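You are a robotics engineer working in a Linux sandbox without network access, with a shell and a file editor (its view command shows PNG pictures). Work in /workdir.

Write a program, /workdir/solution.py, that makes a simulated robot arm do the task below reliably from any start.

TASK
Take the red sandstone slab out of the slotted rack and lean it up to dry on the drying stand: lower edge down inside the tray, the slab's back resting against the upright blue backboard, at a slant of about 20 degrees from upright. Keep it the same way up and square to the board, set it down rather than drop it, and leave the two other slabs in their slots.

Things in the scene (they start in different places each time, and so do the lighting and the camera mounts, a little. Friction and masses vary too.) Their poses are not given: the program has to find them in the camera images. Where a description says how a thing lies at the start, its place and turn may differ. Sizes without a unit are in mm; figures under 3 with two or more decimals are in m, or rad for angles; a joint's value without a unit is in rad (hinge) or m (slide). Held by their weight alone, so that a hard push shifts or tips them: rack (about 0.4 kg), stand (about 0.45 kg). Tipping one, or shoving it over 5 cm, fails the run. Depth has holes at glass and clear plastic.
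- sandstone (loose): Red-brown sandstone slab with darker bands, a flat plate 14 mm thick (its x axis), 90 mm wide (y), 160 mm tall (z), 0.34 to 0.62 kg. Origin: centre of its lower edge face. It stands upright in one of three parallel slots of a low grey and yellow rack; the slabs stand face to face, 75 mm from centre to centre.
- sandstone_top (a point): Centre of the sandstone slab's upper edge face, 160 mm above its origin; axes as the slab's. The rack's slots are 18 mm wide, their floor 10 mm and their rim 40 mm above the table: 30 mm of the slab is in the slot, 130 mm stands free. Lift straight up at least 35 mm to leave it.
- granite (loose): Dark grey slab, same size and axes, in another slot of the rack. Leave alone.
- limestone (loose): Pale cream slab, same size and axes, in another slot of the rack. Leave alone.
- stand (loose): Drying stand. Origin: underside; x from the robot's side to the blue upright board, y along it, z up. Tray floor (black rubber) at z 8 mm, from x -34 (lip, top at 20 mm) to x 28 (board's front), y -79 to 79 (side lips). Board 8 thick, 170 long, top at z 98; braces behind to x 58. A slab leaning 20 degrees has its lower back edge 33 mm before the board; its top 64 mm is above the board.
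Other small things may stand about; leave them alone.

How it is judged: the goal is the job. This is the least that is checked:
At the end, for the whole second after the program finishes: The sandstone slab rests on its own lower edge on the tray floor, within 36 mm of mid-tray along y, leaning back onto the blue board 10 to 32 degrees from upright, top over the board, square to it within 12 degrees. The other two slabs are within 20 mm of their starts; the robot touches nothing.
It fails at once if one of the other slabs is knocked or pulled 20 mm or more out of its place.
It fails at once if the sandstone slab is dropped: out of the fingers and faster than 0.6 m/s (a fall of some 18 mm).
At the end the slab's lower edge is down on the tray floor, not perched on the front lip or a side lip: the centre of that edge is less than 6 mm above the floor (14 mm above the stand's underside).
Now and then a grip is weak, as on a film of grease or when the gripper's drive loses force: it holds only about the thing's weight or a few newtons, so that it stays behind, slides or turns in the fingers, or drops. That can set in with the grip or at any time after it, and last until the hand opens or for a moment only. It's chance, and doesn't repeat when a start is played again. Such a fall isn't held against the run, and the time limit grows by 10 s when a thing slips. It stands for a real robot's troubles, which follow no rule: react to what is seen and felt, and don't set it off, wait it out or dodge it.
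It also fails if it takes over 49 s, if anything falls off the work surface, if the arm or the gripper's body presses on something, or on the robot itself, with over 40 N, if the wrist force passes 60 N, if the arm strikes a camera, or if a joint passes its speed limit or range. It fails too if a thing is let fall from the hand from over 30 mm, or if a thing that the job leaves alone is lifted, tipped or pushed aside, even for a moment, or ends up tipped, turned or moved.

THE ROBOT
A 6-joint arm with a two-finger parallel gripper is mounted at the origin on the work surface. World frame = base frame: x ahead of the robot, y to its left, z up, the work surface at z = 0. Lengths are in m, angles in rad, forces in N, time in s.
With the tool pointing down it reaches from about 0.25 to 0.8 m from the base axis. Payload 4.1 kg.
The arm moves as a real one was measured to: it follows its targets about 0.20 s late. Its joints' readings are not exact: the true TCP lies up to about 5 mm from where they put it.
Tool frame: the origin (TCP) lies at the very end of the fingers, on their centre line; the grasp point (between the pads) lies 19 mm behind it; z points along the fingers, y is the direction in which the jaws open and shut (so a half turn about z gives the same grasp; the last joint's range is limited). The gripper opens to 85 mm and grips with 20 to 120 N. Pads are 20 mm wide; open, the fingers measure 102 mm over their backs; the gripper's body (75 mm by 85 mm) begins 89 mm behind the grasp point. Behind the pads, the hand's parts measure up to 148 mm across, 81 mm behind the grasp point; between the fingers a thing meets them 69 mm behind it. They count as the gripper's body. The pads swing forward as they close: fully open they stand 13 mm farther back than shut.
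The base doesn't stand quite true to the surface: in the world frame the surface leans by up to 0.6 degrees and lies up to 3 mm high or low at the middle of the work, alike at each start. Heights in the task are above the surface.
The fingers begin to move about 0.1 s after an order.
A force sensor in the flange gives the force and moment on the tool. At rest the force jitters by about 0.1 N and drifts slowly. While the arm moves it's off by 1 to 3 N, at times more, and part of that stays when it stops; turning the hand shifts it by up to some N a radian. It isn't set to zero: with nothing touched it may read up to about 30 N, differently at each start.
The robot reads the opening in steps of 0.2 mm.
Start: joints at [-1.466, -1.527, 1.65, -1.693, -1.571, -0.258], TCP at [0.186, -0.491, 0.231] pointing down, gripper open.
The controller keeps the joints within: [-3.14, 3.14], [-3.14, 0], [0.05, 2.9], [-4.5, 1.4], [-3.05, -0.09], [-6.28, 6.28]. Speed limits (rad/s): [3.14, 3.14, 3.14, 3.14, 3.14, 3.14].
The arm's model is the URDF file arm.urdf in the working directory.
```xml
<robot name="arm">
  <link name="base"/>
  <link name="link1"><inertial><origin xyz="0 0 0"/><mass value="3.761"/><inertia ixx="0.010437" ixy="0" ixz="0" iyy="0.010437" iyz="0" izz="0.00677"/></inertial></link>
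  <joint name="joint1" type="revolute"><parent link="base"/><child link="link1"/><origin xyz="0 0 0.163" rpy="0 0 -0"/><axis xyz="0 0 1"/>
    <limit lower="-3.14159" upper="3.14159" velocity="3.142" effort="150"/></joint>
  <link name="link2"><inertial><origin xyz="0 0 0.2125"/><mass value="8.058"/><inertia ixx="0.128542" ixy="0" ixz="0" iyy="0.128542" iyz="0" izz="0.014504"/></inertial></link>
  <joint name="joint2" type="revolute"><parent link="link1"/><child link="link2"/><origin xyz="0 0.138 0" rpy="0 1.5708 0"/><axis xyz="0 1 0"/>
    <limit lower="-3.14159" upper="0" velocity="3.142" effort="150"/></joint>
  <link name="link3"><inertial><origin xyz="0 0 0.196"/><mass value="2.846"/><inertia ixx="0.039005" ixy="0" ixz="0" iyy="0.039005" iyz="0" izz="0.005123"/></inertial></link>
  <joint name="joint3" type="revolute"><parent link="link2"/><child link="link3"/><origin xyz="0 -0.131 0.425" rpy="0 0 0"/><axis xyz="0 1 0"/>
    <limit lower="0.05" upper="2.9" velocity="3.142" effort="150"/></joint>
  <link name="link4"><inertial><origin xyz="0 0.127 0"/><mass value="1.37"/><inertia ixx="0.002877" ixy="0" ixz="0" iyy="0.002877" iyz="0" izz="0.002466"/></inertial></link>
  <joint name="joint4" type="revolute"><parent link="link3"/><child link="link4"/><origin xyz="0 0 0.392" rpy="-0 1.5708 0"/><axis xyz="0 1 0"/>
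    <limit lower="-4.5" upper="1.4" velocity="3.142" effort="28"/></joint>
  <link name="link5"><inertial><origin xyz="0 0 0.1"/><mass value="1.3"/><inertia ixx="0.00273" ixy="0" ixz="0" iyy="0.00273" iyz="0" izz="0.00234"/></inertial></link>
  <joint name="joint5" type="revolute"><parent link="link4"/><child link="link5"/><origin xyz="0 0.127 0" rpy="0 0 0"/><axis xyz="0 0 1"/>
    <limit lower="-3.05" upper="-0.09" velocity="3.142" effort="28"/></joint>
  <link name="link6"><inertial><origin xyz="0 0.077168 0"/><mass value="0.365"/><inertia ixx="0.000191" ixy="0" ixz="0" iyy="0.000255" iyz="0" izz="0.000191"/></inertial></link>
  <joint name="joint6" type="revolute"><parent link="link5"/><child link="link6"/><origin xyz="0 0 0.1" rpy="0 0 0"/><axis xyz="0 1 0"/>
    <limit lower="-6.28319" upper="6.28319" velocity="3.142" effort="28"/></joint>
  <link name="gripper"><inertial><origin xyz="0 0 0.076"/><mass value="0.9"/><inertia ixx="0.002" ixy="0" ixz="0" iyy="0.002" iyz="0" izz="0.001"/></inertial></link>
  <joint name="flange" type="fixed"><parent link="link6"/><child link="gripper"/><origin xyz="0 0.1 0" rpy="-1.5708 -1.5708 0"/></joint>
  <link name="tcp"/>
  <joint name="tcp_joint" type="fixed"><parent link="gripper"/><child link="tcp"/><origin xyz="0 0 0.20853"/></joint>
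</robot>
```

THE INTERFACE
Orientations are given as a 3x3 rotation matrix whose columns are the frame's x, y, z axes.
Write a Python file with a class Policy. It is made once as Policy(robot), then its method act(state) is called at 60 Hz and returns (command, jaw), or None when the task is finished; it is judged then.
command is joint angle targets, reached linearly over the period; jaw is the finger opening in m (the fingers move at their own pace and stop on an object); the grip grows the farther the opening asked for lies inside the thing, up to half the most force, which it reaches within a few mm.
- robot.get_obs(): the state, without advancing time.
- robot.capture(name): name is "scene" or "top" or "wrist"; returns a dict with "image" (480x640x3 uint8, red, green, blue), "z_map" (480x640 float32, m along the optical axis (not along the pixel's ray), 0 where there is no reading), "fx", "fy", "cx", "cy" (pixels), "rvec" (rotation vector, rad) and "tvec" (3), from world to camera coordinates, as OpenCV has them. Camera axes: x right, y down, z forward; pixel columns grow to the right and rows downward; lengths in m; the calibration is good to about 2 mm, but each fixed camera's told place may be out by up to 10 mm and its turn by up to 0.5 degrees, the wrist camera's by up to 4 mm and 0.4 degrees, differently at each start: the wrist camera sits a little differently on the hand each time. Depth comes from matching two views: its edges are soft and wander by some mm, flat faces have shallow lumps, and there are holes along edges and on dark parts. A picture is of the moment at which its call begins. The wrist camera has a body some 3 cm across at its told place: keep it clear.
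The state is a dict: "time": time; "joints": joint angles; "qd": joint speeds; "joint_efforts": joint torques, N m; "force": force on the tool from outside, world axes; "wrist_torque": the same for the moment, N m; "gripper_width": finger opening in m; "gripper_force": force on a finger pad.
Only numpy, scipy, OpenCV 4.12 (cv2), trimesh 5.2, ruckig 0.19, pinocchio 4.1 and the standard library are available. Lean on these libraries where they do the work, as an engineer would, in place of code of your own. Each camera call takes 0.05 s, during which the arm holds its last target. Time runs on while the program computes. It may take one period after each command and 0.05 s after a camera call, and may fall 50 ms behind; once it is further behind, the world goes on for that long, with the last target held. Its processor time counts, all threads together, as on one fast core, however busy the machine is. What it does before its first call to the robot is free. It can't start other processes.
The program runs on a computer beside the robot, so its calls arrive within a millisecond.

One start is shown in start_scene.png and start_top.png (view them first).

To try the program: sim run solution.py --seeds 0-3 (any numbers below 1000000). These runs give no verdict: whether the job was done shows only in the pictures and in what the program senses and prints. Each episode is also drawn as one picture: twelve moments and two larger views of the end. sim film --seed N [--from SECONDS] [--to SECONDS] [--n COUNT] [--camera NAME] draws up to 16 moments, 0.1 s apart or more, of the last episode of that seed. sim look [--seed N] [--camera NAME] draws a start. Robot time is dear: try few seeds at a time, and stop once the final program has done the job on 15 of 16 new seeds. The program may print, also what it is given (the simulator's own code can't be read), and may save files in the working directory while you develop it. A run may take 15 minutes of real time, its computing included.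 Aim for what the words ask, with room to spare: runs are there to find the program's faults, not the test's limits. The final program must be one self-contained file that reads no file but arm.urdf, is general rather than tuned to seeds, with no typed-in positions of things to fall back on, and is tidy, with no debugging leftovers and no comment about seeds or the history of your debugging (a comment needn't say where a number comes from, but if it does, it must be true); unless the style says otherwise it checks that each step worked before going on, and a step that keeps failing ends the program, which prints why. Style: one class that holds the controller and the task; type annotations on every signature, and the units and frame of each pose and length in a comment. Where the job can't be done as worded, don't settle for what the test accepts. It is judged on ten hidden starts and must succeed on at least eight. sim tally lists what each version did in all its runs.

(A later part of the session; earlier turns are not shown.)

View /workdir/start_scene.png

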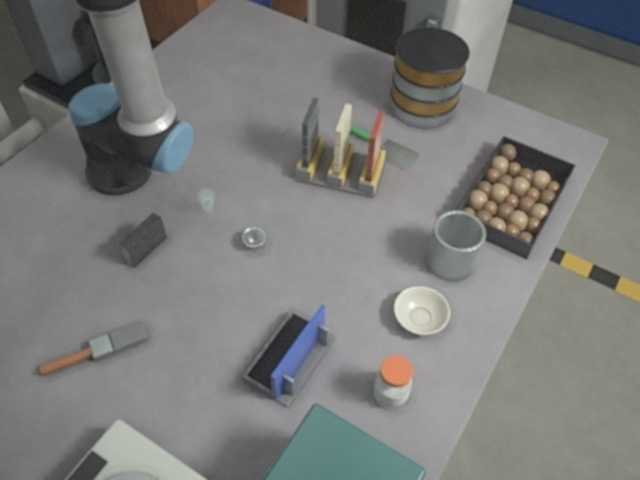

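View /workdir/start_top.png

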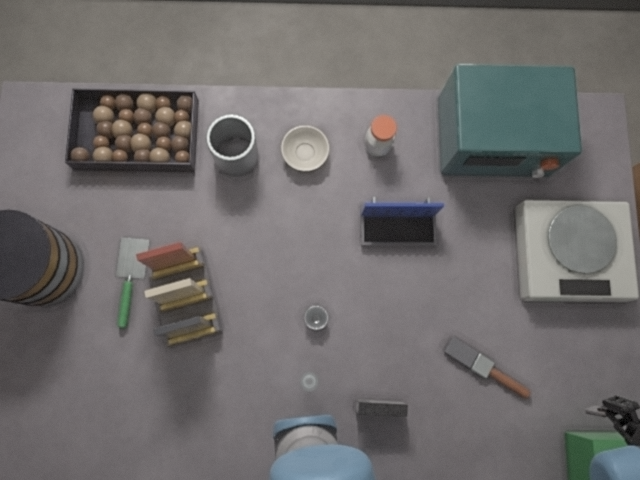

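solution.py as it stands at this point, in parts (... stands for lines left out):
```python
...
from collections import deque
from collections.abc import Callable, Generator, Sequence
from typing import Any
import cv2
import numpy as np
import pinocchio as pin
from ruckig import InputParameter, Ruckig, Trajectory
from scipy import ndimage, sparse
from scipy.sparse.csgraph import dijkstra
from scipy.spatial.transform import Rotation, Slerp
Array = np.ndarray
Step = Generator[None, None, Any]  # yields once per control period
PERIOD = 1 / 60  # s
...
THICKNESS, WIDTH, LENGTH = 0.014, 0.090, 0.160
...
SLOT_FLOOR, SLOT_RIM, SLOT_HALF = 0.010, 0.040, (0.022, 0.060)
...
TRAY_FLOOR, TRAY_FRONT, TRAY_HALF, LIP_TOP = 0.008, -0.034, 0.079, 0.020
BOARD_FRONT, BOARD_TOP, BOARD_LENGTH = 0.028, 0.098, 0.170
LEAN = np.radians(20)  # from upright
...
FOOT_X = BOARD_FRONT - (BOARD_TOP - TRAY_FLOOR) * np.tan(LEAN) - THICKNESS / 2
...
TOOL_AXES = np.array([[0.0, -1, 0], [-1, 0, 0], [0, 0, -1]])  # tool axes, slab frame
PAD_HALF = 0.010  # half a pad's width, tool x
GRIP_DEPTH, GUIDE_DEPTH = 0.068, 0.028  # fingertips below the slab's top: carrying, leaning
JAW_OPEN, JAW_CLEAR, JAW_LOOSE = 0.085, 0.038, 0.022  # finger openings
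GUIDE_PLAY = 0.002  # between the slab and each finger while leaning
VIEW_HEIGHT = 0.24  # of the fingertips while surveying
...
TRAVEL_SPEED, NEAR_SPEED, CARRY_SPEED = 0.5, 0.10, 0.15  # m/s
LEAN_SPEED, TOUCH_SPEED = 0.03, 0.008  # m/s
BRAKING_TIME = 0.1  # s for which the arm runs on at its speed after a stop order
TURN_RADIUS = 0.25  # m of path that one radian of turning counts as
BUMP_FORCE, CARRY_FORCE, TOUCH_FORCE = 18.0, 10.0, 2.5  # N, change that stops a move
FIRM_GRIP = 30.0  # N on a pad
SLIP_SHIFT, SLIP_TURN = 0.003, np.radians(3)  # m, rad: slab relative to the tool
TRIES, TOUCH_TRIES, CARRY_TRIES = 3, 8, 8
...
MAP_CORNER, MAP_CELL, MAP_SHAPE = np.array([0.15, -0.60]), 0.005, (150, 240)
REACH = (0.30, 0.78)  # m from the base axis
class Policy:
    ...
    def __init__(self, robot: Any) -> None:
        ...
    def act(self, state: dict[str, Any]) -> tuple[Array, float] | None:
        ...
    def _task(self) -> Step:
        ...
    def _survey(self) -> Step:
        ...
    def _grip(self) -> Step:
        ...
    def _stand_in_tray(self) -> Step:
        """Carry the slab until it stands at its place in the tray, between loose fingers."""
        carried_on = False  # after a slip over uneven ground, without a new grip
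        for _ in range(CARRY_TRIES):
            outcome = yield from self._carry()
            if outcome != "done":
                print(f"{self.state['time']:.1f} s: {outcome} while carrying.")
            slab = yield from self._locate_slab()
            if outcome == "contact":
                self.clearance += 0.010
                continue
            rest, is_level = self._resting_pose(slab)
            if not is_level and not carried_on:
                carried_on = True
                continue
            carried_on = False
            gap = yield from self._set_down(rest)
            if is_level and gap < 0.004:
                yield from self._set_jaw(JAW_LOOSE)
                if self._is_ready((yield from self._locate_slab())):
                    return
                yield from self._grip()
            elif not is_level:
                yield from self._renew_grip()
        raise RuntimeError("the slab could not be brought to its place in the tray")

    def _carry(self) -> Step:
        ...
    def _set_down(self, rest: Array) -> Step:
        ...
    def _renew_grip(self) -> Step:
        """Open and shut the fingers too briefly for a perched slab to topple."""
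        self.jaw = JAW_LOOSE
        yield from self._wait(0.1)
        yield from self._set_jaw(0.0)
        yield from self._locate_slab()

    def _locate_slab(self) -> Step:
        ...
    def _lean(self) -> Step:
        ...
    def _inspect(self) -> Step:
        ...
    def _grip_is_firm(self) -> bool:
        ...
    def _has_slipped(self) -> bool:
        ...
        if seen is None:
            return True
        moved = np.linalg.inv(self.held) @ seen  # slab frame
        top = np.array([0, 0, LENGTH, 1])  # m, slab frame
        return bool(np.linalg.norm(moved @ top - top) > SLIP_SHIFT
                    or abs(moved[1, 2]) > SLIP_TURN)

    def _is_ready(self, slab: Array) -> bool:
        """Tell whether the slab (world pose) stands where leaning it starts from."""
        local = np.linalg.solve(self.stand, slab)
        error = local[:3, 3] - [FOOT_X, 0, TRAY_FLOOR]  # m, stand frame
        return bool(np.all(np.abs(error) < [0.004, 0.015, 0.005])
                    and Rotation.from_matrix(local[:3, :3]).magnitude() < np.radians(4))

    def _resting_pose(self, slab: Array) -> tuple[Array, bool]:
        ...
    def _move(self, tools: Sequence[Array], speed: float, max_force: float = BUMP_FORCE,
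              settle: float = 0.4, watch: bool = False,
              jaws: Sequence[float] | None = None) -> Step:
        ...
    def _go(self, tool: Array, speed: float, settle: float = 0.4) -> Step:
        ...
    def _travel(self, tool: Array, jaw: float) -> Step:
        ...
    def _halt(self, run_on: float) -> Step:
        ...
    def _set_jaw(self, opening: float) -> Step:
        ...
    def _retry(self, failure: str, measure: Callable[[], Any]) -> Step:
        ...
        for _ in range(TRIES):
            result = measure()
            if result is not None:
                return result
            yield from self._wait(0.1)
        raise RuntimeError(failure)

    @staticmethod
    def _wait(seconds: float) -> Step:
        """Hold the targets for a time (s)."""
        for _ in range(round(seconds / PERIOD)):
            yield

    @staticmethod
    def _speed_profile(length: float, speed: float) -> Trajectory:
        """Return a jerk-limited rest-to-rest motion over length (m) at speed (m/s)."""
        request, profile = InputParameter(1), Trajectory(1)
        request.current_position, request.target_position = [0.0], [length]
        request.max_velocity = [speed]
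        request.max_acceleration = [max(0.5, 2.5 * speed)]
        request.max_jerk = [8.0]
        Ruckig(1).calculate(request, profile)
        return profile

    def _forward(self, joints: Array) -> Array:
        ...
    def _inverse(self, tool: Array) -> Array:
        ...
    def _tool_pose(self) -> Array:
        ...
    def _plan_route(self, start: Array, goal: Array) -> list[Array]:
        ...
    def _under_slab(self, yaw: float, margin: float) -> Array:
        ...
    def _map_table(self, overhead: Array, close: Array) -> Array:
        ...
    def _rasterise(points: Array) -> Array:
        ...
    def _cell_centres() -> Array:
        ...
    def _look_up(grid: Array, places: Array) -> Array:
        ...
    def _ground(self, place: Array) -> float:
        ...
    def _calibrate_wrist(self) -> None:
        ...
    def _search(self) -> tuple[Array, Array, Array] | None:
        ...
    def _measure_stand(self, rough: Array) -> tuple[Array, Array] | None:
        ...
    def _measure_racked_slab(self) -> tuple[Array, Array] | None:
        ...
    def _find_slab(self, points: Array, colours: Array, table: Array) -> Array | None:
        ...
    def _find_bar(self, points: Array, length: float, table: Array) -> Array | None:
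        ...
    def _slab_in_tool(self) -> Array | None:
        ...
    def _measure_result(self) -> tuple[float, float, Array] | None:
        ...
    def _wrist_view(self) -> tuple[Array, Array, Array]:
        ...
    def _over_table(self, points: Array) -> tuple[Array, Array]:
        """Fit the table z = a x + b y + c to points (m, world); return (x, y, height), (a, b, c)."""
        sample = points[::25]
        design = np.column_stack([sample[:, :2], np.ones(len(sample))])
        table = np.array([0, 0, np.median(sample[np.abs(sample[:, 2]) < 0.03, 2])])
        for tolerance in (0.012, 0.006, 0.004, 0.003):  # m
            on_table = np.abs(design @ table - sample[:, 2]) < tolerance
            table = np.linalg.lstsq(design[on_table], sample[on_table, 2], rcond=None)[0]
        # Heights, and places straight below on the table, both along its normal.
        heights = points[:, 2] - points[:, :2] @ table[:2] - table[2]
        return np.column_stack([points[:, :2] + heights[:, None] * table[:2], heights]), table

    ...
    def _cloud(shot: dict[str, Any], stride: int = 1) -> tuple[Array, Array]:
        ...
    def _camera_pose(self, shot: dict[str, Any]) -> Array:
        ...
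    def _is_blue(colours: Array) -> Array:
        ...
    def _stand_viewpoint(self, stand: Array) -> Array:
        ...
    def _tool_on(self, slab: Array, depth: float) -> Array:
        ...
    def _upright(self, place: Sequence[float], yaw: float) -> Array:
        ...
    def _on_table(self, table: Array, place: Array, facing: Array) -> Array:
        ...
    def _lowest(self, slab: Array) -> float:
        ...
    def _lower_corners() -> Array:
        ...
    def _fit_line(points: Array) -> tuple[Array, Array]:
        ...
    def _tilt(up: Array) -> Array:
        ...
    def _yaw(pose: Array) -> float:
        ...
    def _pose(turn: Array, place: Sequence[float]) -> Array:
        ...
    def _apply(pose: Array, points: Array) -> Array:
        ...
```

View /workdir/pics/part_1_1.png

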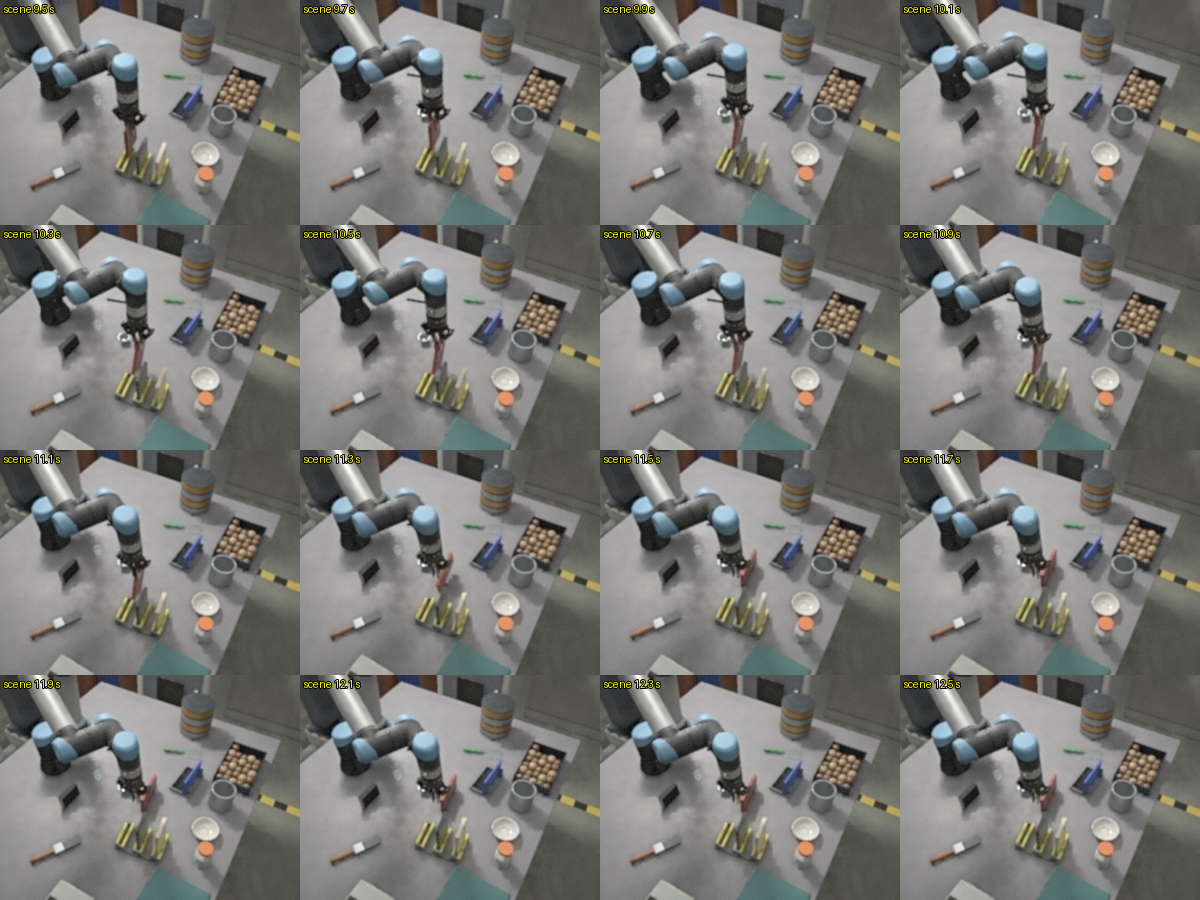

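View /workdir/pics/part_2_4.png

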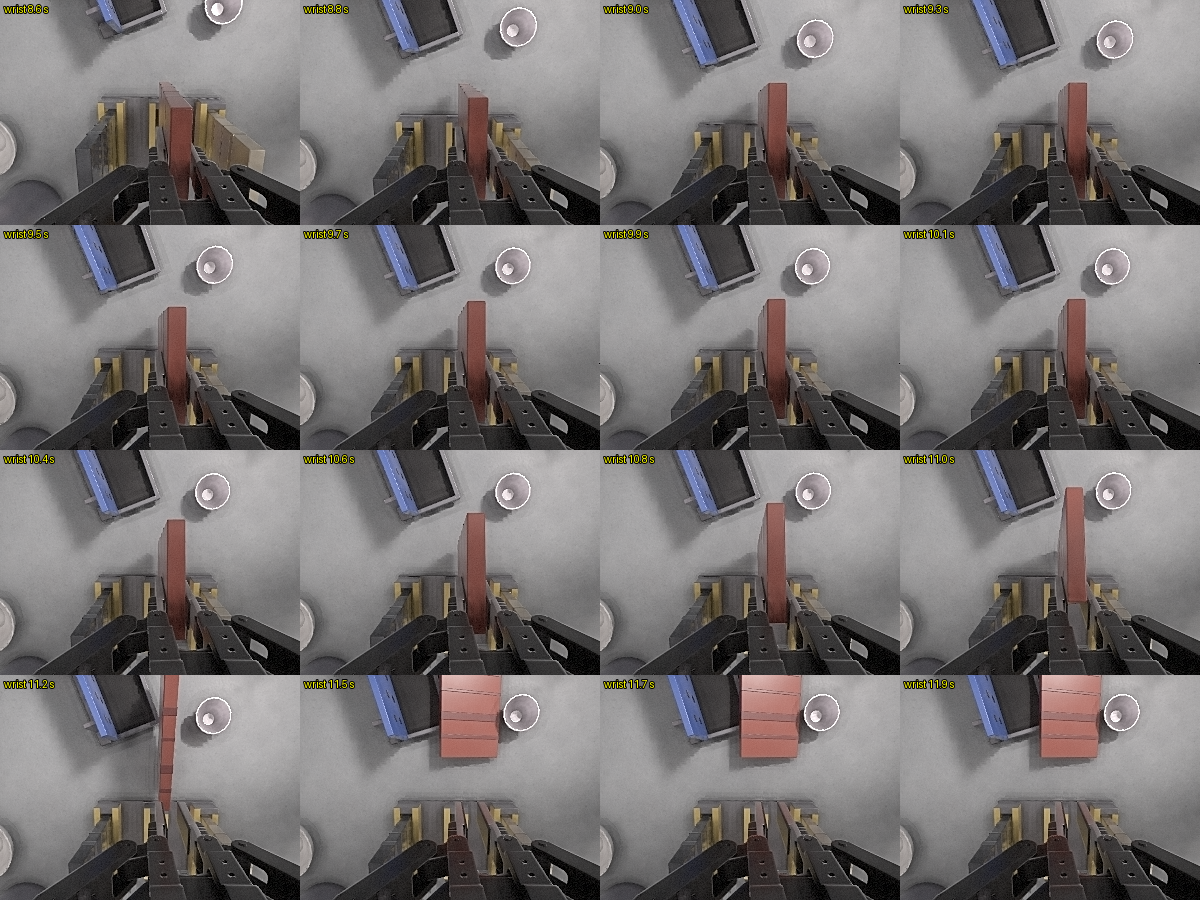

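```bash
cd /workdir; python - <<'E'
s=open('solution.py').read()
a='''            if not is_level and not carried_on:
'''
b='''            if not is_level and self._is_tipping(slab, rest):
                yield from self._renew_grip()
                continue
'''
assert a in s; s=s.replace(a,b+a)
a='''    def _is_ready('''
b='''    @staticmethod
    def _is_tipping(slab: Array, rest: Array) -> bool:
        """Tell whether the slab is down on the support of pose rest and askew (world poses)."""
        return bool(slab[2, 3] < rest[2, 3] + 0.004 and slab[2, 2] < np.cos(np.radians(6)))

'''
s=s.replace(a,b+a)
s=s.replace('''        self.jaw = JAW_LOOSE
        yield from self._wait(0.1)''','''        self.jaw = JAW_LOOSE
        yield from self._wait(0.05)''')
open('solution.py','w').write(s)
E
cat solution.py wrap.txt inj.txt > devinj.py; for s in 1 4; do sim run devinj.py --seeds $s; done
```

```text
seed 1: ran (12.2 s)
  peaks (forces smoothed over 0.04 s; joint_speed as a share of its limit): {'wrist_N': 6.61, 'joint_speed': 0.49}
  printed:
      route t=7.8 n=43 maxz=0.051
      INJECT ('slot', 0.05) 9.5
    10.1 s: slip while carrying.
      rest 0.0385 False low 0.0115 held [ 24.1   0.  113.1] -20.7
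    Stopped at 10.9 s: the slab is not at the fingers.
    data/run_487034487462.pkl
seed 1 drawn, picture: /workdir/pics/film_36_1.png
1 run
seed 4: ran (23.65 s)
  peaks (forces smoothed over 0.04 s; joint_speed as a share of its limit): {'wrist_N': 6.66, 'joint_speed': 0.55}
  printed:
      route t=7.0 n=28 maxz=0.048
      INJECT ('slot', 0.035) 8.57
    9.2 s: slip while carrying.
      rest 0.0356 False low 0.0241 held [-19.6   0.  106.1] 11.7
      route t=9.5 n=22 maxz=0.048
      rest 0.0027 True low 0.007 held [-22.3   0.  108.8] 23.3
      ready t=15.6 True [-11.5   1.7   8.4] [-0.2  0.1 -0. ]
    Done at 22.3 s: lean 19.5 deg, skew -0.1 deg, lower edge at [-10.4   3.3  10.9] mm in the stand frame.
    data/run_529879264337.pkl
seed 4 drawn, picture: /workdir/pics/film_37_4.png
1 run
```

```bash
cd /workdir; awk 'length>100{print FILENAME": "FNR}' solution.py; python - <<'E'
import ast,re
s=open('solution.py').read(); t=ast.parse(s)
for n in ast.walk(t):
    if isinstance(n,ast.FunctionDef):
        if n.returns is None or any(a.annotation is None for a in n.args.args if a.arg!='self'): print('unannotated',n.name)
        if len(re.findall(r'\b'+n.name+r'\b',s))<2: print('unused',n.name)
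for c in set(re.findall(r'\b[A-Z][A-Z_]{3,}\b',s)):
    if len(re.findall(r'\b'+c+r'\b',s))<2: print('once',c)
E
sed -n 28,290p solution.py
```

```text
solution.py: 684
unused __init__

PERIOD = 1 / 60  # s

# Slab, m, slab frame.
THICKNESS, WIDTH, LENGTH = 0.014, 0.090, 0.160
# Rack, m: heights of a slot's floor and rim; half sizes of the rim in the racked slab's x, y.
SLOT_FLOOR, SLOT_RIM, SLOT_HALF = 0.010, 0.040, (0.022, 0.060)
# Stand, m, stand frame.
TRAY_FLOOR, TRAY_FRONT, TRAY_HALF, LIP_TOP = 0.008, -0.034, 0.079, 0.020
BOARD_FRONT, BOARD_TOP, BOARD_LENGTH = 0.028, 0.098, 0.170
LEAN = np.radians(20)  # from upright
# Stand x (m) of the upright slab that tips over its lower back edge into that lean.
FOOT_X = BOARD_FRONT - (BOARD_TOP - TRAY_FLOOR) * np.tan(LEAN) - THICKNESS / 2

# Hand, m.
TOOL_AXES = np.array([[0.0, -1, 0], [-1, 0, 0], [0, 0, -1]])  # tool axes, slab frame
PAD_HALF = 0.010  # half a pad's width, tool x
GRIP_DEPTH, GUIDE_DEPTH = 0.068, 0.028  # fingertips below the slab's top: carrying, leaning
JAW_OPEN, JAW_CLEAR, JAW_LOOSE = 0.085, 0.038, 0.022  # finger openings
GUIDE_PLAY = 0.002  # between the slab and each finger while leaning
VIEW_HEIGHT = 0.24  # of the fingertips while surveying

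# Motion.
TRAVEL_SPEED, NEAR_SPEED, CARRY_SPEED = 0.5, 0.10, 0.15  # m/s
LEAN_SPEED, TOUCH_SPEED = 0.03, 0.008  # m/s
BRAKING_TIME = 0.1  # s for which the arm runs on at its speed after a stop order
TURN_RADIUS = 0.25  # m of path that one radian of turning counts as
BUMP_FORCE, CARRY_FORCE, TOUCH_FORCE = 18.0, 10.0, 2.5  # N, change that stops a move
FIRM_GRIP = 30.0  # N on a pad
SLIP_SHIFT, SLIP_TURN = 0.003, np.radians(3)  # m, rad: slab relative to the tool
TRIES, TOUCH_TRIES, CARRY_TRIES = 3, 8, 8

# Height map, m, world x and y.
MAP_CORNER, MAP_CELL, MAP_SHAPE = np.array([0.15, -0.60]), 0.005, (150, 240)
REACH = (0.30, 0.78)  # m from the base axis


class Policy:
    """Controller and task. The task is a generator that act() advances once per period."""

    def __init__(self, robot: Any) -> None:
        self.robot = robot
        self.model = pin.buildModelFromUrdf("arm.urdf")
        self.data = self.model.createData()
        self.tcp = self.model.getFrameId("tcp")
        self.state = robot.get_obs()
        self.target = np.array(self.state["joints"])  # rad, commanded joints
        self.jaw = JAW_OPEN  # m, commanded opening
        self.forces: deque[Array] = deque(maxlen=8)  # N, world axes, latest readings
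        self.mount = np.eye(4)  # wrist camera pose, tool frame
        self.level = np.eye(3)  # tilt of the table, world frame
        self.stand = np.eye(4)  # stand pose, world frame
        self.slot = np.eye(4)  # pose of the slab in its slot, world frame
        self.held = np.eye(4)  # pose of the slab at the fingers, tool frame
        self.terrain = np.zeros(MAP_SHAPE, np.float32)  # m, heights without the slab
        self.clearance = 0.012  # m, between the carried slab and what is below it
        self.script = self._task()

    def act(self, state: dict[str, Any]) -> tuple[Array, float] | None:
        """Return joint targets (rad) and the finger opening (m), or None at the end."""
        self.state = state
        self.forces.append(np.array(state["force"]))
        try:
            next(self.script)
        except StopIteration:
            return None
        except RuntimeError as reason:
            print(f"Stopped at {state['time']:.1f} s: {reason}.")
            return None
        return self.target, self.jaw

    # ---------------------------------------------------------------- task

    def _task(self) -> Step:
        """Do the whole job."""
        yield from self._survey()
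        yield from self._travel(self._tool_on(self.slot, -0.020), JAW_CLEAR)
        yield from self._grip()
        self.slot = self._tool_pose() @ self.held
        yield from self._stand_in_tray()
        yield from self._lean()
        yield from self._inspect()

    def _survey(self) -> Step:
        """Find stand and slab from overhead, measure both from close by, and map the table."""
        self._calibrate_wrist()
        overhead, slab, stand = yield from self._retry(
            "the overhead camera finds no red slab or no blue board", self._search)
        yield from self._travel(self._stand_viewpoint(stand), JAW_OPEN)
        stand_view, self.stand = yield from self._retry(
            "the wrist camera finds no board", lambda: self._measure_stand(stand))
        self.level = self._tilt(self.stand[:3, 2])

        over_slab = self._tool_on(self._upright(slab[:3, 3], self._yaw(slab)),
                                  SLOT_FLOOR + LENGTH - VIEW_HEIGHT)
        over_slab[:3, 3] -= over_slab[:3, :2] @ self.mount[:2, 3]
        yield from self._travel(over_slab, JAW_OPEN)
        rack_view, self.slot = yield from self._retry(
            "the wrist camera finds no red slab in the rack", self._measure_racked_slab)

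        # World xy (m) by which the overhead camera is out.
        shift = (self.stand - stand + self.slot - slab)[:2, 3] / 2
        overhead[:, :2] += shift
        self.terrain = self._map_table(overhead, np.vstack([stand_view, rack_view]))

    def _grip(self) -> Step:
        """Bring the open fingers down round the standing slab and close them on it."""
        for _ in range(TRIES):
            slab = yield from self._locate_slab()
            yield from self._go(self._tool_on(slab, GRIP_DEPTH), NEAR_SPEED)
            yield from self._set_jaw(0.0)
            if self._grip_is_firm():
                yield from self._locate_slab()
                return
            print(f"{self.state['time']:.1f} s: the grip is not firm; gripping again.")
            yield from self._set_jaw(JAW_LOOSE)
        raise RuntimeError("the fingers get no firm hold of the slab")

    def _stand_in_tray(self) -> Step:
        """Carry the slab until it stands at its place in the tray, between loose fingers."""
        carried_on = False  # after a slip over uneven ground, without a new grip
        for _ in range(CARRY_TRIES):
            outcome = yield from self._carry()
            if outcome != "done":
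                print(f"{self.state['time']:.1f} s: {outcome} while carrying.")
            slab = yield from self._locate_slab()
            if outcome == "contact":
                self.clearance += 0.010
                continue
            rest, is_level = self._resting_pose(slab)
            if not is_level and self._is_tipping(slab, rest):
                yield from self._renew_grip()
                continue
            if not is_level and not carried_on:
                carried_on = True
                continue
            carried_on = False
            gap = yield from self._set_down(rest)
            if is_level and gap < 0.004:
                yield from self._set_jaw(JAW_LOOSE)
                if self._is_ready((yield from self._locate_slab())):
                    return
                yield from self._grip()
            elif not is_level:
                yield from self._renew_grip()
        raise RuntimeError("the slab could not be brought to its place in the tray")

    def _carry(self) -> Step:
        """Lift the slab and take it to just above its place; return how the move ended."""
        goal = self.stand @ self._pose(np.eye(3), [FOOT_X, 0, TRAY_FLOOR + 0.006])
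        route = self._plan_route(self._tool_pose() @ self.held, goal)
        grip = np.linalg.inv(self.held)  # tool pose, slab frame
        legs = [(route[:1], NEAR_SPEED, BUMP_FORCE, 0.1),
                (route[1:], CARRY_SPEED, CARRY_FORCE, 0.1),
                ([goal], NEAR_SPEED, CARRY_FORCE, 0.3)]
        for slabs, speed, force, settle in legs:
            outcome = yield from self._move([slab @ grip for slab in slabs], speed,
                                            max_force=force, settle=settle, watch=True)
            if outcome != "done":
                return outcome
        return "done"

    def _set_down(self, rest: Array) -> Step:
        """Lower the held slab towards the pose rest (world) until something carries it.

        Returns by how much (m) its lowest corner is then above that pose.
        """
        slab = self._tool_pose() @ self.held
        if self._lowest(slab) > rest[2, 3] + 0.008:
            over, near = rest.copy(), rest.copy()
            over[2, 3], near[2, 3] = slab[2, 3], rest[2, 3] + 0.005
            grip = np.linalg.inv(self.held)  # tool pose, slab frame
            yield from self._move([over @ grip, near @ grip], NEAR_SPEED, max_force=CARRY_FORCE)
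            yield from self._locate_slab()
        for _ in range(TOUCH_TRIES):
            below, before = self._tool_pose(), self.held
            gap = self._lowest(below @ before) - rest[2, 3]  # m
            below[2, 3] -= np.clip(gap + 0.004, 0.006, 0.010)
            outcome = yield from self._move([below], TOUCH_SPEED, max_force=TOUCH_FORCE,
                                            settle=0.2)
            slab = yield from self._locate_slab()
            # A weak grip passes on little force, but lets the slab ride up in the fingers.
            if outcome == "contact" or before[2, 3] - self.held[2, 3] > 0.002:
                return self._lowest(slab) - rest[2, 3]
        raise RuntimeError("no support was felt under the slab")

    def _renew_grip(self) -> Step:
        """Open and shut the fingers too briefly for a perched slab to topple."""
        self.jaw = JAW_LOOSE
        yield from self._wait(0.05)
        yield from self._set_jaw(0.0)
        yield from self._locate_slab()

    def _locate_slab(self) -> Step:
        """Measure the slab at the fingers: update self.held and return its pose (world)."""
        self.held = yield from self._retry("the slab is not at the fingers", self._slab_in_tool)
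        return self._tool_pose() @ self.held

    def _lean(self) -> Step:
        """Tip the standing slab over its lower back edge onto the board, and let go."""
        slab = yield from self._locate_slab()
        foot = np.linalg.solve(self.stand, slab)[0, 3] + THICKNESS / 2  # m, stand x
        rest = np.arctan2(BOARD_FRONT - foot, BOARD_TOP - TRAY_FLOOR)
        slab = self._upright(slab[:3, 3], self._yaw(slab))
        # The upright fingers bracket the slab: one at its top back edge, one at its face.
        tools, jaws = [], []
        for angle in np.linspace(0, rest, 20):
            back = THICKNESS / 2 + LENGTH * np.sin(angle)  # m, slab x before tipping
            span = THICKNESS / np.cos(angle) + GUIDE_DEPTH * np.tan(angle)  # m, slab x
            tips = [back - span / 2, 0, LENGTH * np.cos(angle) - GUIDE_DEPTH]
            tools.append(slab @ self._pose(TOOL_AXES, tips))
            jaws.append(span + 2 * GUIDE_PLAY)
        yield from self._go(tools[0], NEAR_SPEED, settle=0.2)
        if (yield from self._move(tools[1:], LEAN_SPEED, jaws=jaws[1:])) != "done":
            raise RuntimeError("the slab jammed while it was being leant")
        for opening in np.linspace(jaws[-1], jaws[-1] + 0.020, 30):
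            self.jaw = float(opening)
            yield
        yield from self._wait(0.2)
        clear = tools[-1].copy()
        clear[2, 3] = self.stand[2, 3] + VIEW_HEIGHT - 0.02
        yield from self._go(clear, 2 * NEAR_SPEED, settle=0.0)

    def _inspect(self) -> Step:
        """Look at the result and report it."""
        yield from self._travel(self._stand_viewpoint(self.stand), JAW_OPEN)
        lean, skew, foot = yield from self._retry(
            "the slab is not seen on the stand", self._measure_result)
        report = (f"lean {np.degrees(lean):.1f} deg, skew {np.degrees(skew):.1f} deg, lower "
                  f"edge at {np.round(foot * 1000, 1)} mm in the stand frame")
        if (abs(lean - LEAN) > np.radians(6) or abs(skew) > np.radians(8)
                or abs(foot[1]) > 0.025 or foot[2] > TRAY_FLOOR + 0.006):
            raise RuntimeError(f"the slab does not rest as it should: {report}")
        print(f"Done at {self.state['time']:.1f} s: {report}.")

    def _grip_is_firm(self) -> bool:
        """Tell whether the fingers press firmly on something as thick as the slab."""
        return (THICKNESS / 2 < self.state["gripper_width"] < THICKNESS + 0.004
                and self.state["gripper_force"] > FIRM_GRIP)

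    def _has_slipped(self) -> bool:
        """Tell from the wrist camera whether the slab has moved in the fingers."""
        seen = self._slab_in_tool()
        if seen is None:
            return True
        moved = np.linalg.inv(self.held) @ seen  # slab frame
        top = np.array([0, 0, LENGTH, 1])  # m, slab frame
        return bool(np.linalg.norm(moved @ top - top) > SLIP_SHIFT
                    or abs(moved[1, 2]) > SLIP_TURN)

    @staticmethod
    def _is_tipping(slab: Array, rest: Array) -> bool:
        """Tell whether the slab is down on the support of pose rest and askew (world poses)."""
        return bool(slab[2, 3] < rest[2, 3] + 0.004 and slab[2, 2] < np.cos(np.radians(6)))

    def _is_ready(self, slab: Array) -> bool:
        """Tell whether the slab (world pose) stands where leaning it starts from."""
        local = np.linalg.solve(self.stand, slab)
        error = local[:3, 3] - [FOOT_X, 0, TRAY_FLOOR]  # m, stand frame
        return bool(np.all(np.abs(error) < [0.004, 0.015, 0.005])
                    and Rotation.from_matrix(local[:3, :3]).magnitude() < np.radians(4))

    def _resting_pose(self, slab: Array) -> tuple[Array, bool]:
```

```bash
cd /workdir; python - <<'E'
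s=open('solution.py').read()
def rep(a,b):
    global s
    assert s.count(a)==1,a
    s=s.replace(a,b)
rep('''        yield from self._travel(self._tool_on(self.slot, -0.020), JAW_CLEAR)
''','''        hover = self._tool_on(self.slot, -0.020)  # tool pose, world frame
        yield from self._travel(hover, JAW_CLEAR)
''')
rep('''between loose fingers."""
        carried_on''','''between loose fingers.

        After a slip over level ground the slab is stood down and gripped deep again. It
        cannot stand on the rack's rim or a lip: there it is carried on if the grip allows,
        and otherwise gripped again as it is.
        """
        carried_on''')
rep('"""Fit the table z = a x + b y + c to points (m, world); return (x, y, height), (a, b, c)."""','"""Fit the table z = ax + by + c to points (m, world); return (x, y, height), (a, b, c)."""')
rep("        legs = [(route[:1]","        # Up, across and down: slab poses (world), speed (m/s), force (N), settling time (s).\n        legs = [(route[:1]")
rep("        tools, jaws = [], []\n","        tools, jaws = [], []  # tool poses (world), openings (m)\n")
rep("        clear = tools[-1].copy()\n","        clear = tools[-1].copy()  # tool pose, world frame\n")
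rep("over, near = rest.copy(), rest.copy()\n","over, near = rest.copy(), rest.copy()  # slab poses, world frame\n")
rep("        over_slab = self._tool_on(","        # Tool pose (world) that puts the camera over the slab's middle.\n        over_slab = self._tool_on(")
rep("below, before = self._tool_pose(), self.held\n","below, before = self._tool_pose(), self.held  # tool in world, slab in tool frame\n")
rep('''above its place; return how the move ended."""
        goal =''','''above its place; return how the move ended."""
        # Slab poses, world frame.
        goal =''')
open('solution.py','w').write(s)
E
sim run solution.py --seeds 100-107
```

```text
seed 100: ran (25.22 s, 0.05 s of it while the program computed)
  peaks (forces smoothed over 0.04 s; joint_speed as a share of its limit): {'wrist_N': 6.47, 'joint_speed': 0.38}
  printed:
    7.8 s: slip while carrying.
    Done at 23.9 s: lean 20.0 deg, skew 0.0 deg, lower edge at [-11.7   0.9  10.9] mm in the stand frame.
seed 101: ran (20.12 s)
  peaks (forces smoothed over 0.04 s; joint_speed as a share of its limit): {'wrist_N': 5.3, 'joint_speed': 0.57}
  printed:
    Done at 18.8 s: lean 20.3 deg, skew 0.4 deg, lower edge at [-12.    1.2  10.6] mm in the stand frame.
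seed 102: ran (24.97 s, 0.05 s of it while the program computed)
  peaks (forces smoothed over 0.04 s; joint_speed as a share of its limit): {'wrist_N': 6.92, 'joint_speed': 0.57}
  printed:
    7.7 s: slip while carrying.
    Done at 23.6 s: lean 20.2 deg, skew 0.1 deg, lower edge at [-11.6   1.4  10.8] mm in the stand frame.
seed 103: ran (19.73 s)
  peaks (forces smoothed over 0.04 s; joint_speed as a share of its limit): {'wrist_N': 5.47, 'joint_speed': 0.57}
  printed:
    Done at 18.4 s: lean 20.4 deg, skew -0.2 deg, lower edge at [-11.7   0.8  10.8] mm in the stand frame.
seed 104: ran (21.02 s, 0.05 s of it while the program computed)
  peaks (forces smoothed over 0.04 s; joint_speed as a share of its limit): {'wrist_N': 5.37, 'joint_speed': 0.48}
  printed:
    Done at 19.7 s: lean 20.2 deg, skew -0.3 deg, lower edge at [-11.8   1.2  11.1] mm in the stand frame.
seed 105: ran (20.18 s, 0.05 s of it while the program computed)
  peaks (forces smoothed over 0.04 s; joint_speed as a share of its limit): {'wrist_N': 5.78, 'joint_speed': 0.43}
  printed:
    Done at 18.8 s: lean 20.1 deg, skew -0.0 deg, lower edge at [-11.5   1.7  10.3] mm in the stand frame.
seed 106: ran (21.02 s)
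  peaks (forces smoothed over 0.04 s; joint_speed as a share of its limit): {'wrist_N': 6.53, 'joint_speed': 0.48}
  printed:
    Done at 19.7 s: lean 19.6 deg, skew 0.2 deg, lower edge at [-10.6  -0.5  10.7] mm in the stand frame.
seed 107: ran (21.57 s)
  peaks (forces smoothed over 0.04 s; joint_speed as a share of its limit): {'wrist_N': 5.76, 'joint_speed': 0.38}
  printed:
    Done at 20.2 s: lean 19.1 deg, skew 0.3 deg, lower edge at [-9.7  1.  10.9] mm in the stand frame.
seed 100 drawn, picture: /workdir/pics/film_45_100.png
seed 101 drawn, picture: /workdir/pics/film_45_101.png
seed 102 drawn, picture: /workdir/pics/film_45_102.png
seed 103 drawn, picture: /workdir/pics/film_45_103.png
seed 104 drawn, picture: /workdir/pics/film_45_104.png
seed 105 drawn, picture: /workdir/pics/film_45_105.png
seed 106 drawn, picture: /workdir/pics/film_45_106.png
seed 107 drawn, picture: /workdir/pics/film_45_107.png
8 run
```

```bash
cd /workdir; sim run solution.py --seeds 108-115; sim tally; python -c "
import cv2,glob,numpy as np
im=[cv2.resize(cv2.imread(glob.glob(f'pics/film_*_{s}.png')[0])[675:],(660,248),interpolation=cv2.INTER_AREA) for s in range(100,116)]+[np.zeros((248,660,3),np.uint8)]*2
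cv2.imwrite('m.png',np.vstack([np.hstack(im[i*3:i*3+3]) for i in range(6)]))"
```

View /workdir/m.png

```text
seed 108: ran (21.47 s)
  peaks (forces smoothed over 0.04 s; joint_speed as a share of its limit): {'wrist_N': 5.48, 'joint_speed': 0.45}
  printed:
    Done at 20.1 s: lean 19.5 deg, skew 0.1 deg, lower edge at [-10.6   0.5  11. ] mm in the stand frame.
seed 109: ran (22.78 s)
  peaks (forces smoothed over 0.04 s; joint_speed as a share of its limit): {'wrist_N': 5.48, 'joint_speed': 0.55}
  printed:
    Done at 21.4 s: lean 20.8 deg, skew -0.2 deg, lower edge at [-12.6  -0.1  10.9] mm in the stand frame.
seed 110: ran (21.77 s, 0.05 s of it while the program computed)
  peaks (forces smoothed over 0.04 s; joint_speed as a share of its limit): {'wrist_N': 5.22, 'joint_speed': 0.54}
  printed:
    Done at 20.4 s: lean 20.5 deg, skew 0.0 deg, lower edge at [-12.1  -0.1  11. ] mm in the stand frame.
seed 111: ran (20.62 s, 0.05 s of it while the program computed)
  peaks (forces smoothed over 0.04 s; joint_speed as a share of its limit): {'wrist_N': 4.77, 'joint_speed': 0.37}
  printed:
    Done at 19.3 s: lean 19.6 deg, skew 0.1 deg, lower edge at [-10.4   0.5  10.9] mm in the stand frame.
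seed 112: ran (22.28 s)
  peaks (forces smoothed over 0.04 s; joint_speed as a share of its limit): {'wrist_N': 4.69, 'joint_speed': 0.47}
  printed:
    Done at 20.9 s: lean 20.1 deg, skew 0.0 deg, lower edge at [-11.2   1.6  11.2] mm in the stand frame.
seed 113: ran (20.8 s)
  peaks (forces smoothed over 0.04 s; joint_speed as a share of its limit): {'wrist_N': 6.86, 'joint_speed': 0.51}
  printed:
    Done at 19.4 s: lean 20.9 deg, skew -0.2 deg, lower edge at [-12.6   1.   11. ] mm in the stand frame.
seed 114: ran (21.47 s)
  peaks (forces smoothed over 0.04 s; joint_speed as a share of its limit): {'wrist_N': 5.38, 'joint_speed': 0.52}
  printed:
    Done at 20.1 s: lean 20.1 deg, skew 0.2 deg, lower edge at [-11.1   0.1  11.2] mm in the stand frame.
seed 115: ran (22.4 s)
  peaks (forces smoothed over 0.04 s; joint_speed as a share of its limit): {'wrist_N': 4.62, 'joint_speed': 0.5}
  printed:
    Done at 21.1 s: lean 19.7 deg, skew -0.0 deg, lower edge at [-11.   -0.1  11. ] mm in the stand frame.
seed 108 drawn, picture: /workdir/pics/film_53_108.png
seed 109 drawn, picture: /workdir/pics/film_53_109.png
seed 110 drawn, picture: /workdir/pics/film_53_110.png
seed 111 drawn, picture: /workdir/pics/film_53_111.png
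seed 112 drawn, picture: /workdir/pics/film_53_112.png
seed 113 drawn, picture: /workdir/pics/film_53_113.png
seed 114 drawn, picture: /workdir/pics/film_53_114.png
seed 115 drawn, picture: /workdir/pics/film_53_115.png
8 run
version 1, grab.py: 8 runs, on seeds 0-7; peak wrist force 0 N, highest fall 0 mm, largest shift of a thing to be left alone 0 mm
version 2, probe.py: 2 runs, on seeds 1-2; peak wrist force 7 N, highest fall 0 mm, largest shift of a thing to be left alone 1 mm
version 3, devsol.py: 11 runs, on seeds 0-10; peak wrist force 7 N, highest fall 0 mm, largest shift of a thing to be left alone 0 mm
version 4, devinj.py: 4 runs, on seeds 1,3,5,9; peak wrist force 7 N, highest fall 0 mm, largest shift of a thing to be left alone 0 mm
version 5, devinj.py: 4 runs, on seeds 1,3,5,9; peak wrist force 46 N, highest fall 31 mm, largest shift of a thing to be left alone 0 mm
version 6, devinj.py: 6 runs, on seeds 0-1,3-5,9; peak wrist force 7 N, highest fall 8 mm, largest shift of a thing to be left alone 12 mm
version 7, devinj.py: 2 runs, on seeds 1,4; peak wrist force 7 N, highest fall 1 mm, largest shift of a thing to be left alone 0 mm
version 8, solution.py as it stands: 16 runs, on seeds 100-115; peak wrist force 7 N, highest fall 0 mm, largest shift of a thing to be left alone 0 mm
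```

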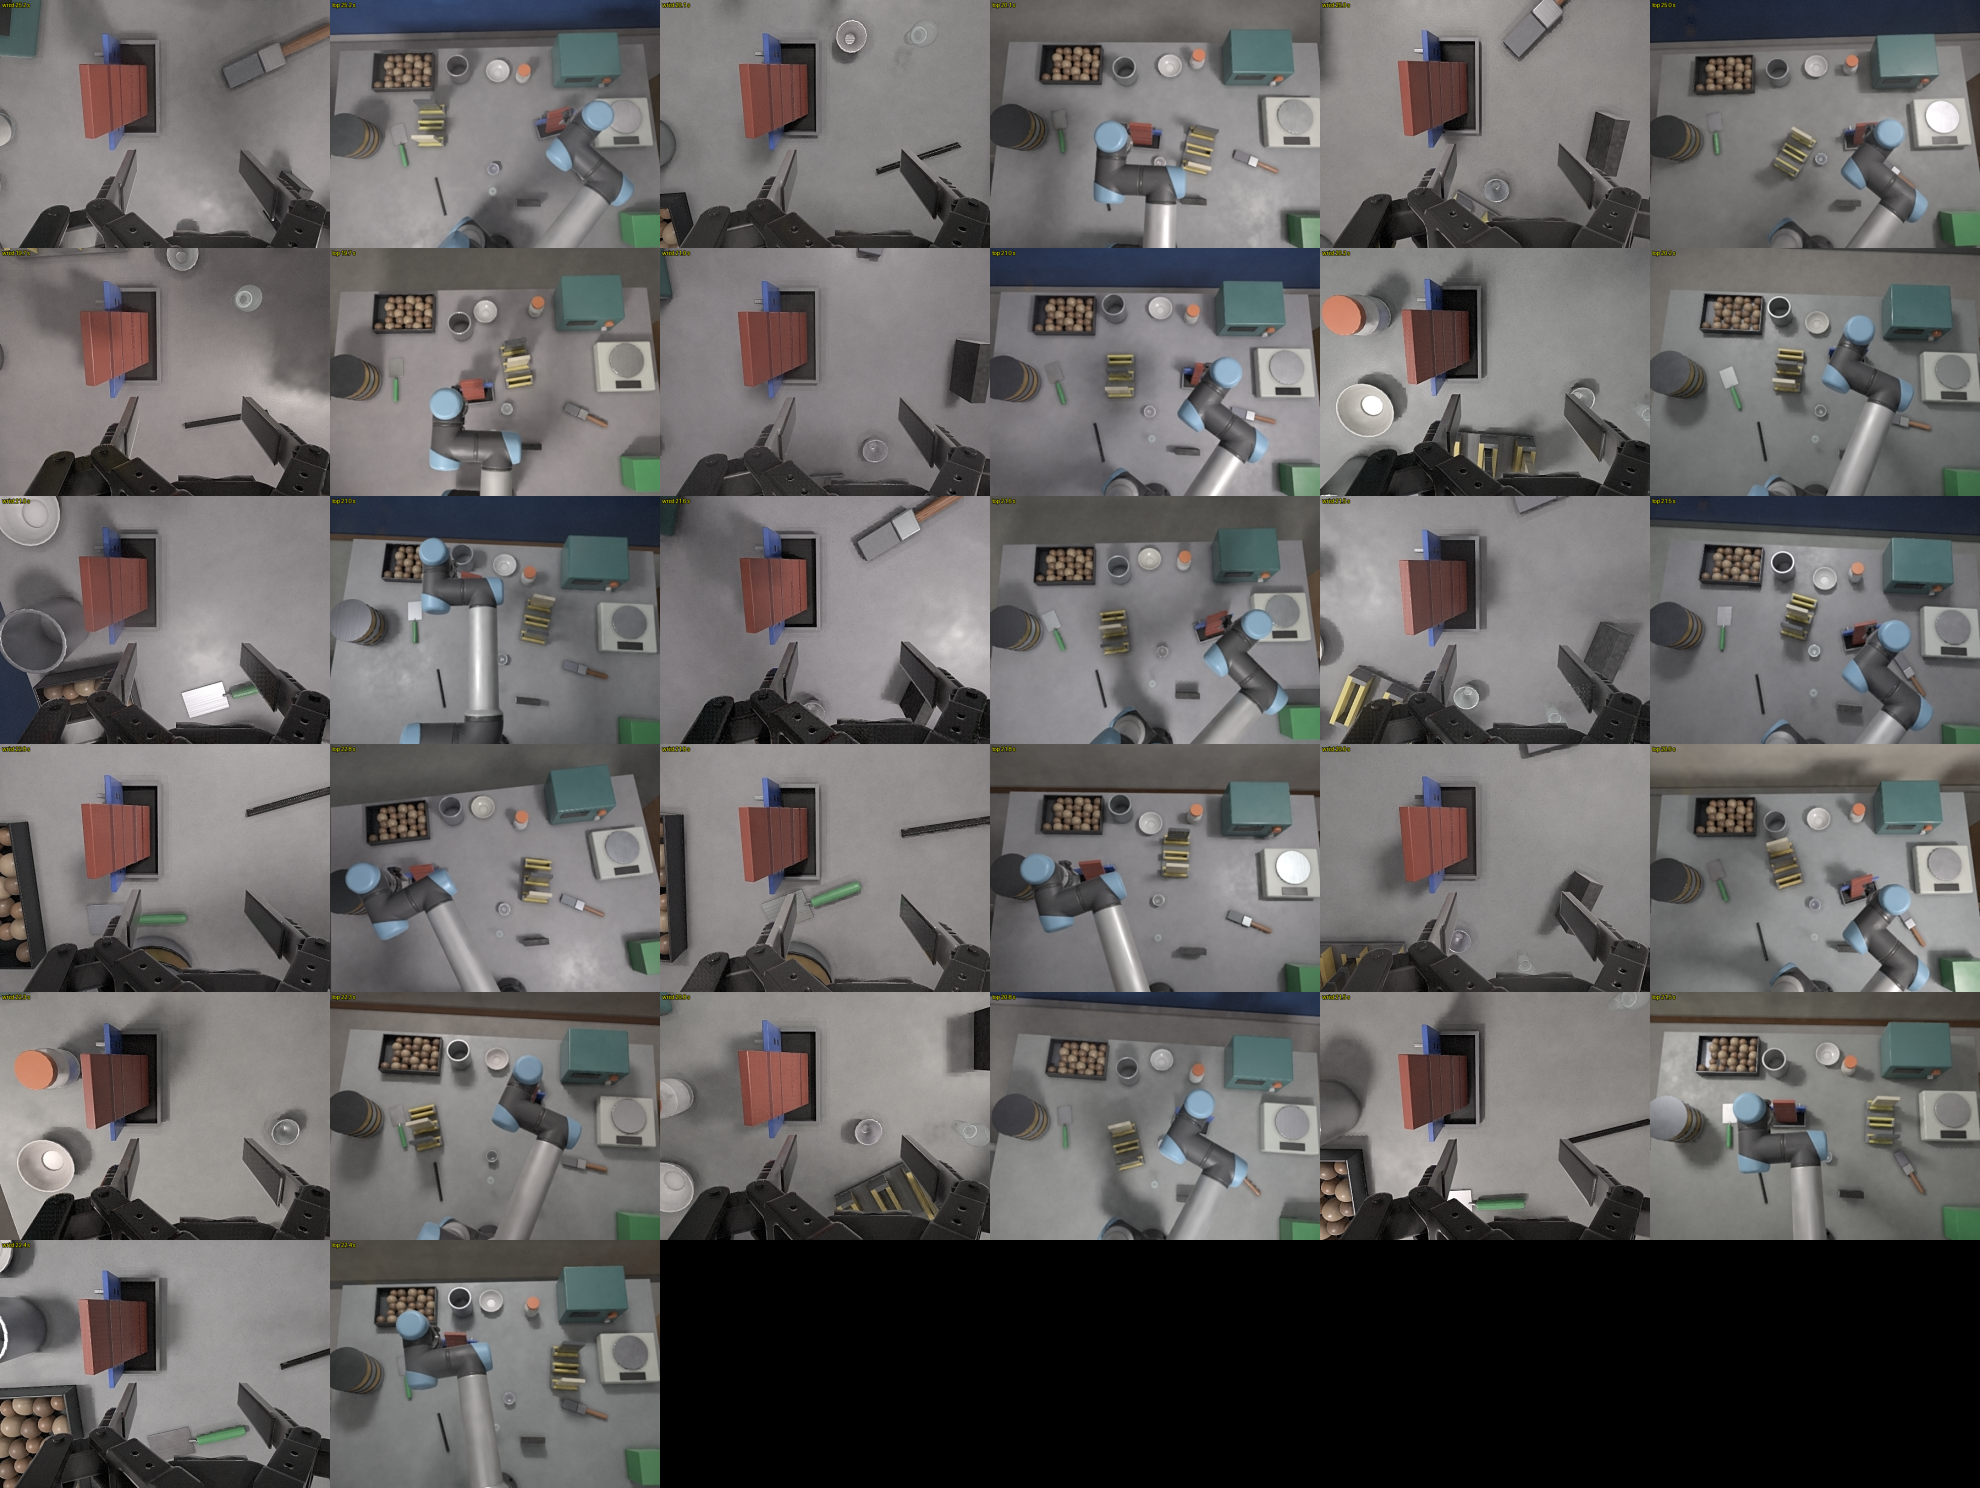

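```bash
cd /workdir; rm -rf data __pycache__ dev*.py grab.py probe.py off.py show.py t[1-4].py wrap.txt inj.txt m.png; ls; sim tally | tail -1
```

```text
arm.urdf
pics
solution.py
start_scene.png
start_top.png
version 8, solution.py as it stands: 16 runs, on seeds 100-115; peak wrist force 7 N, highest fall 0 mm, largest shift of a thing to be left alone 0 mm
```

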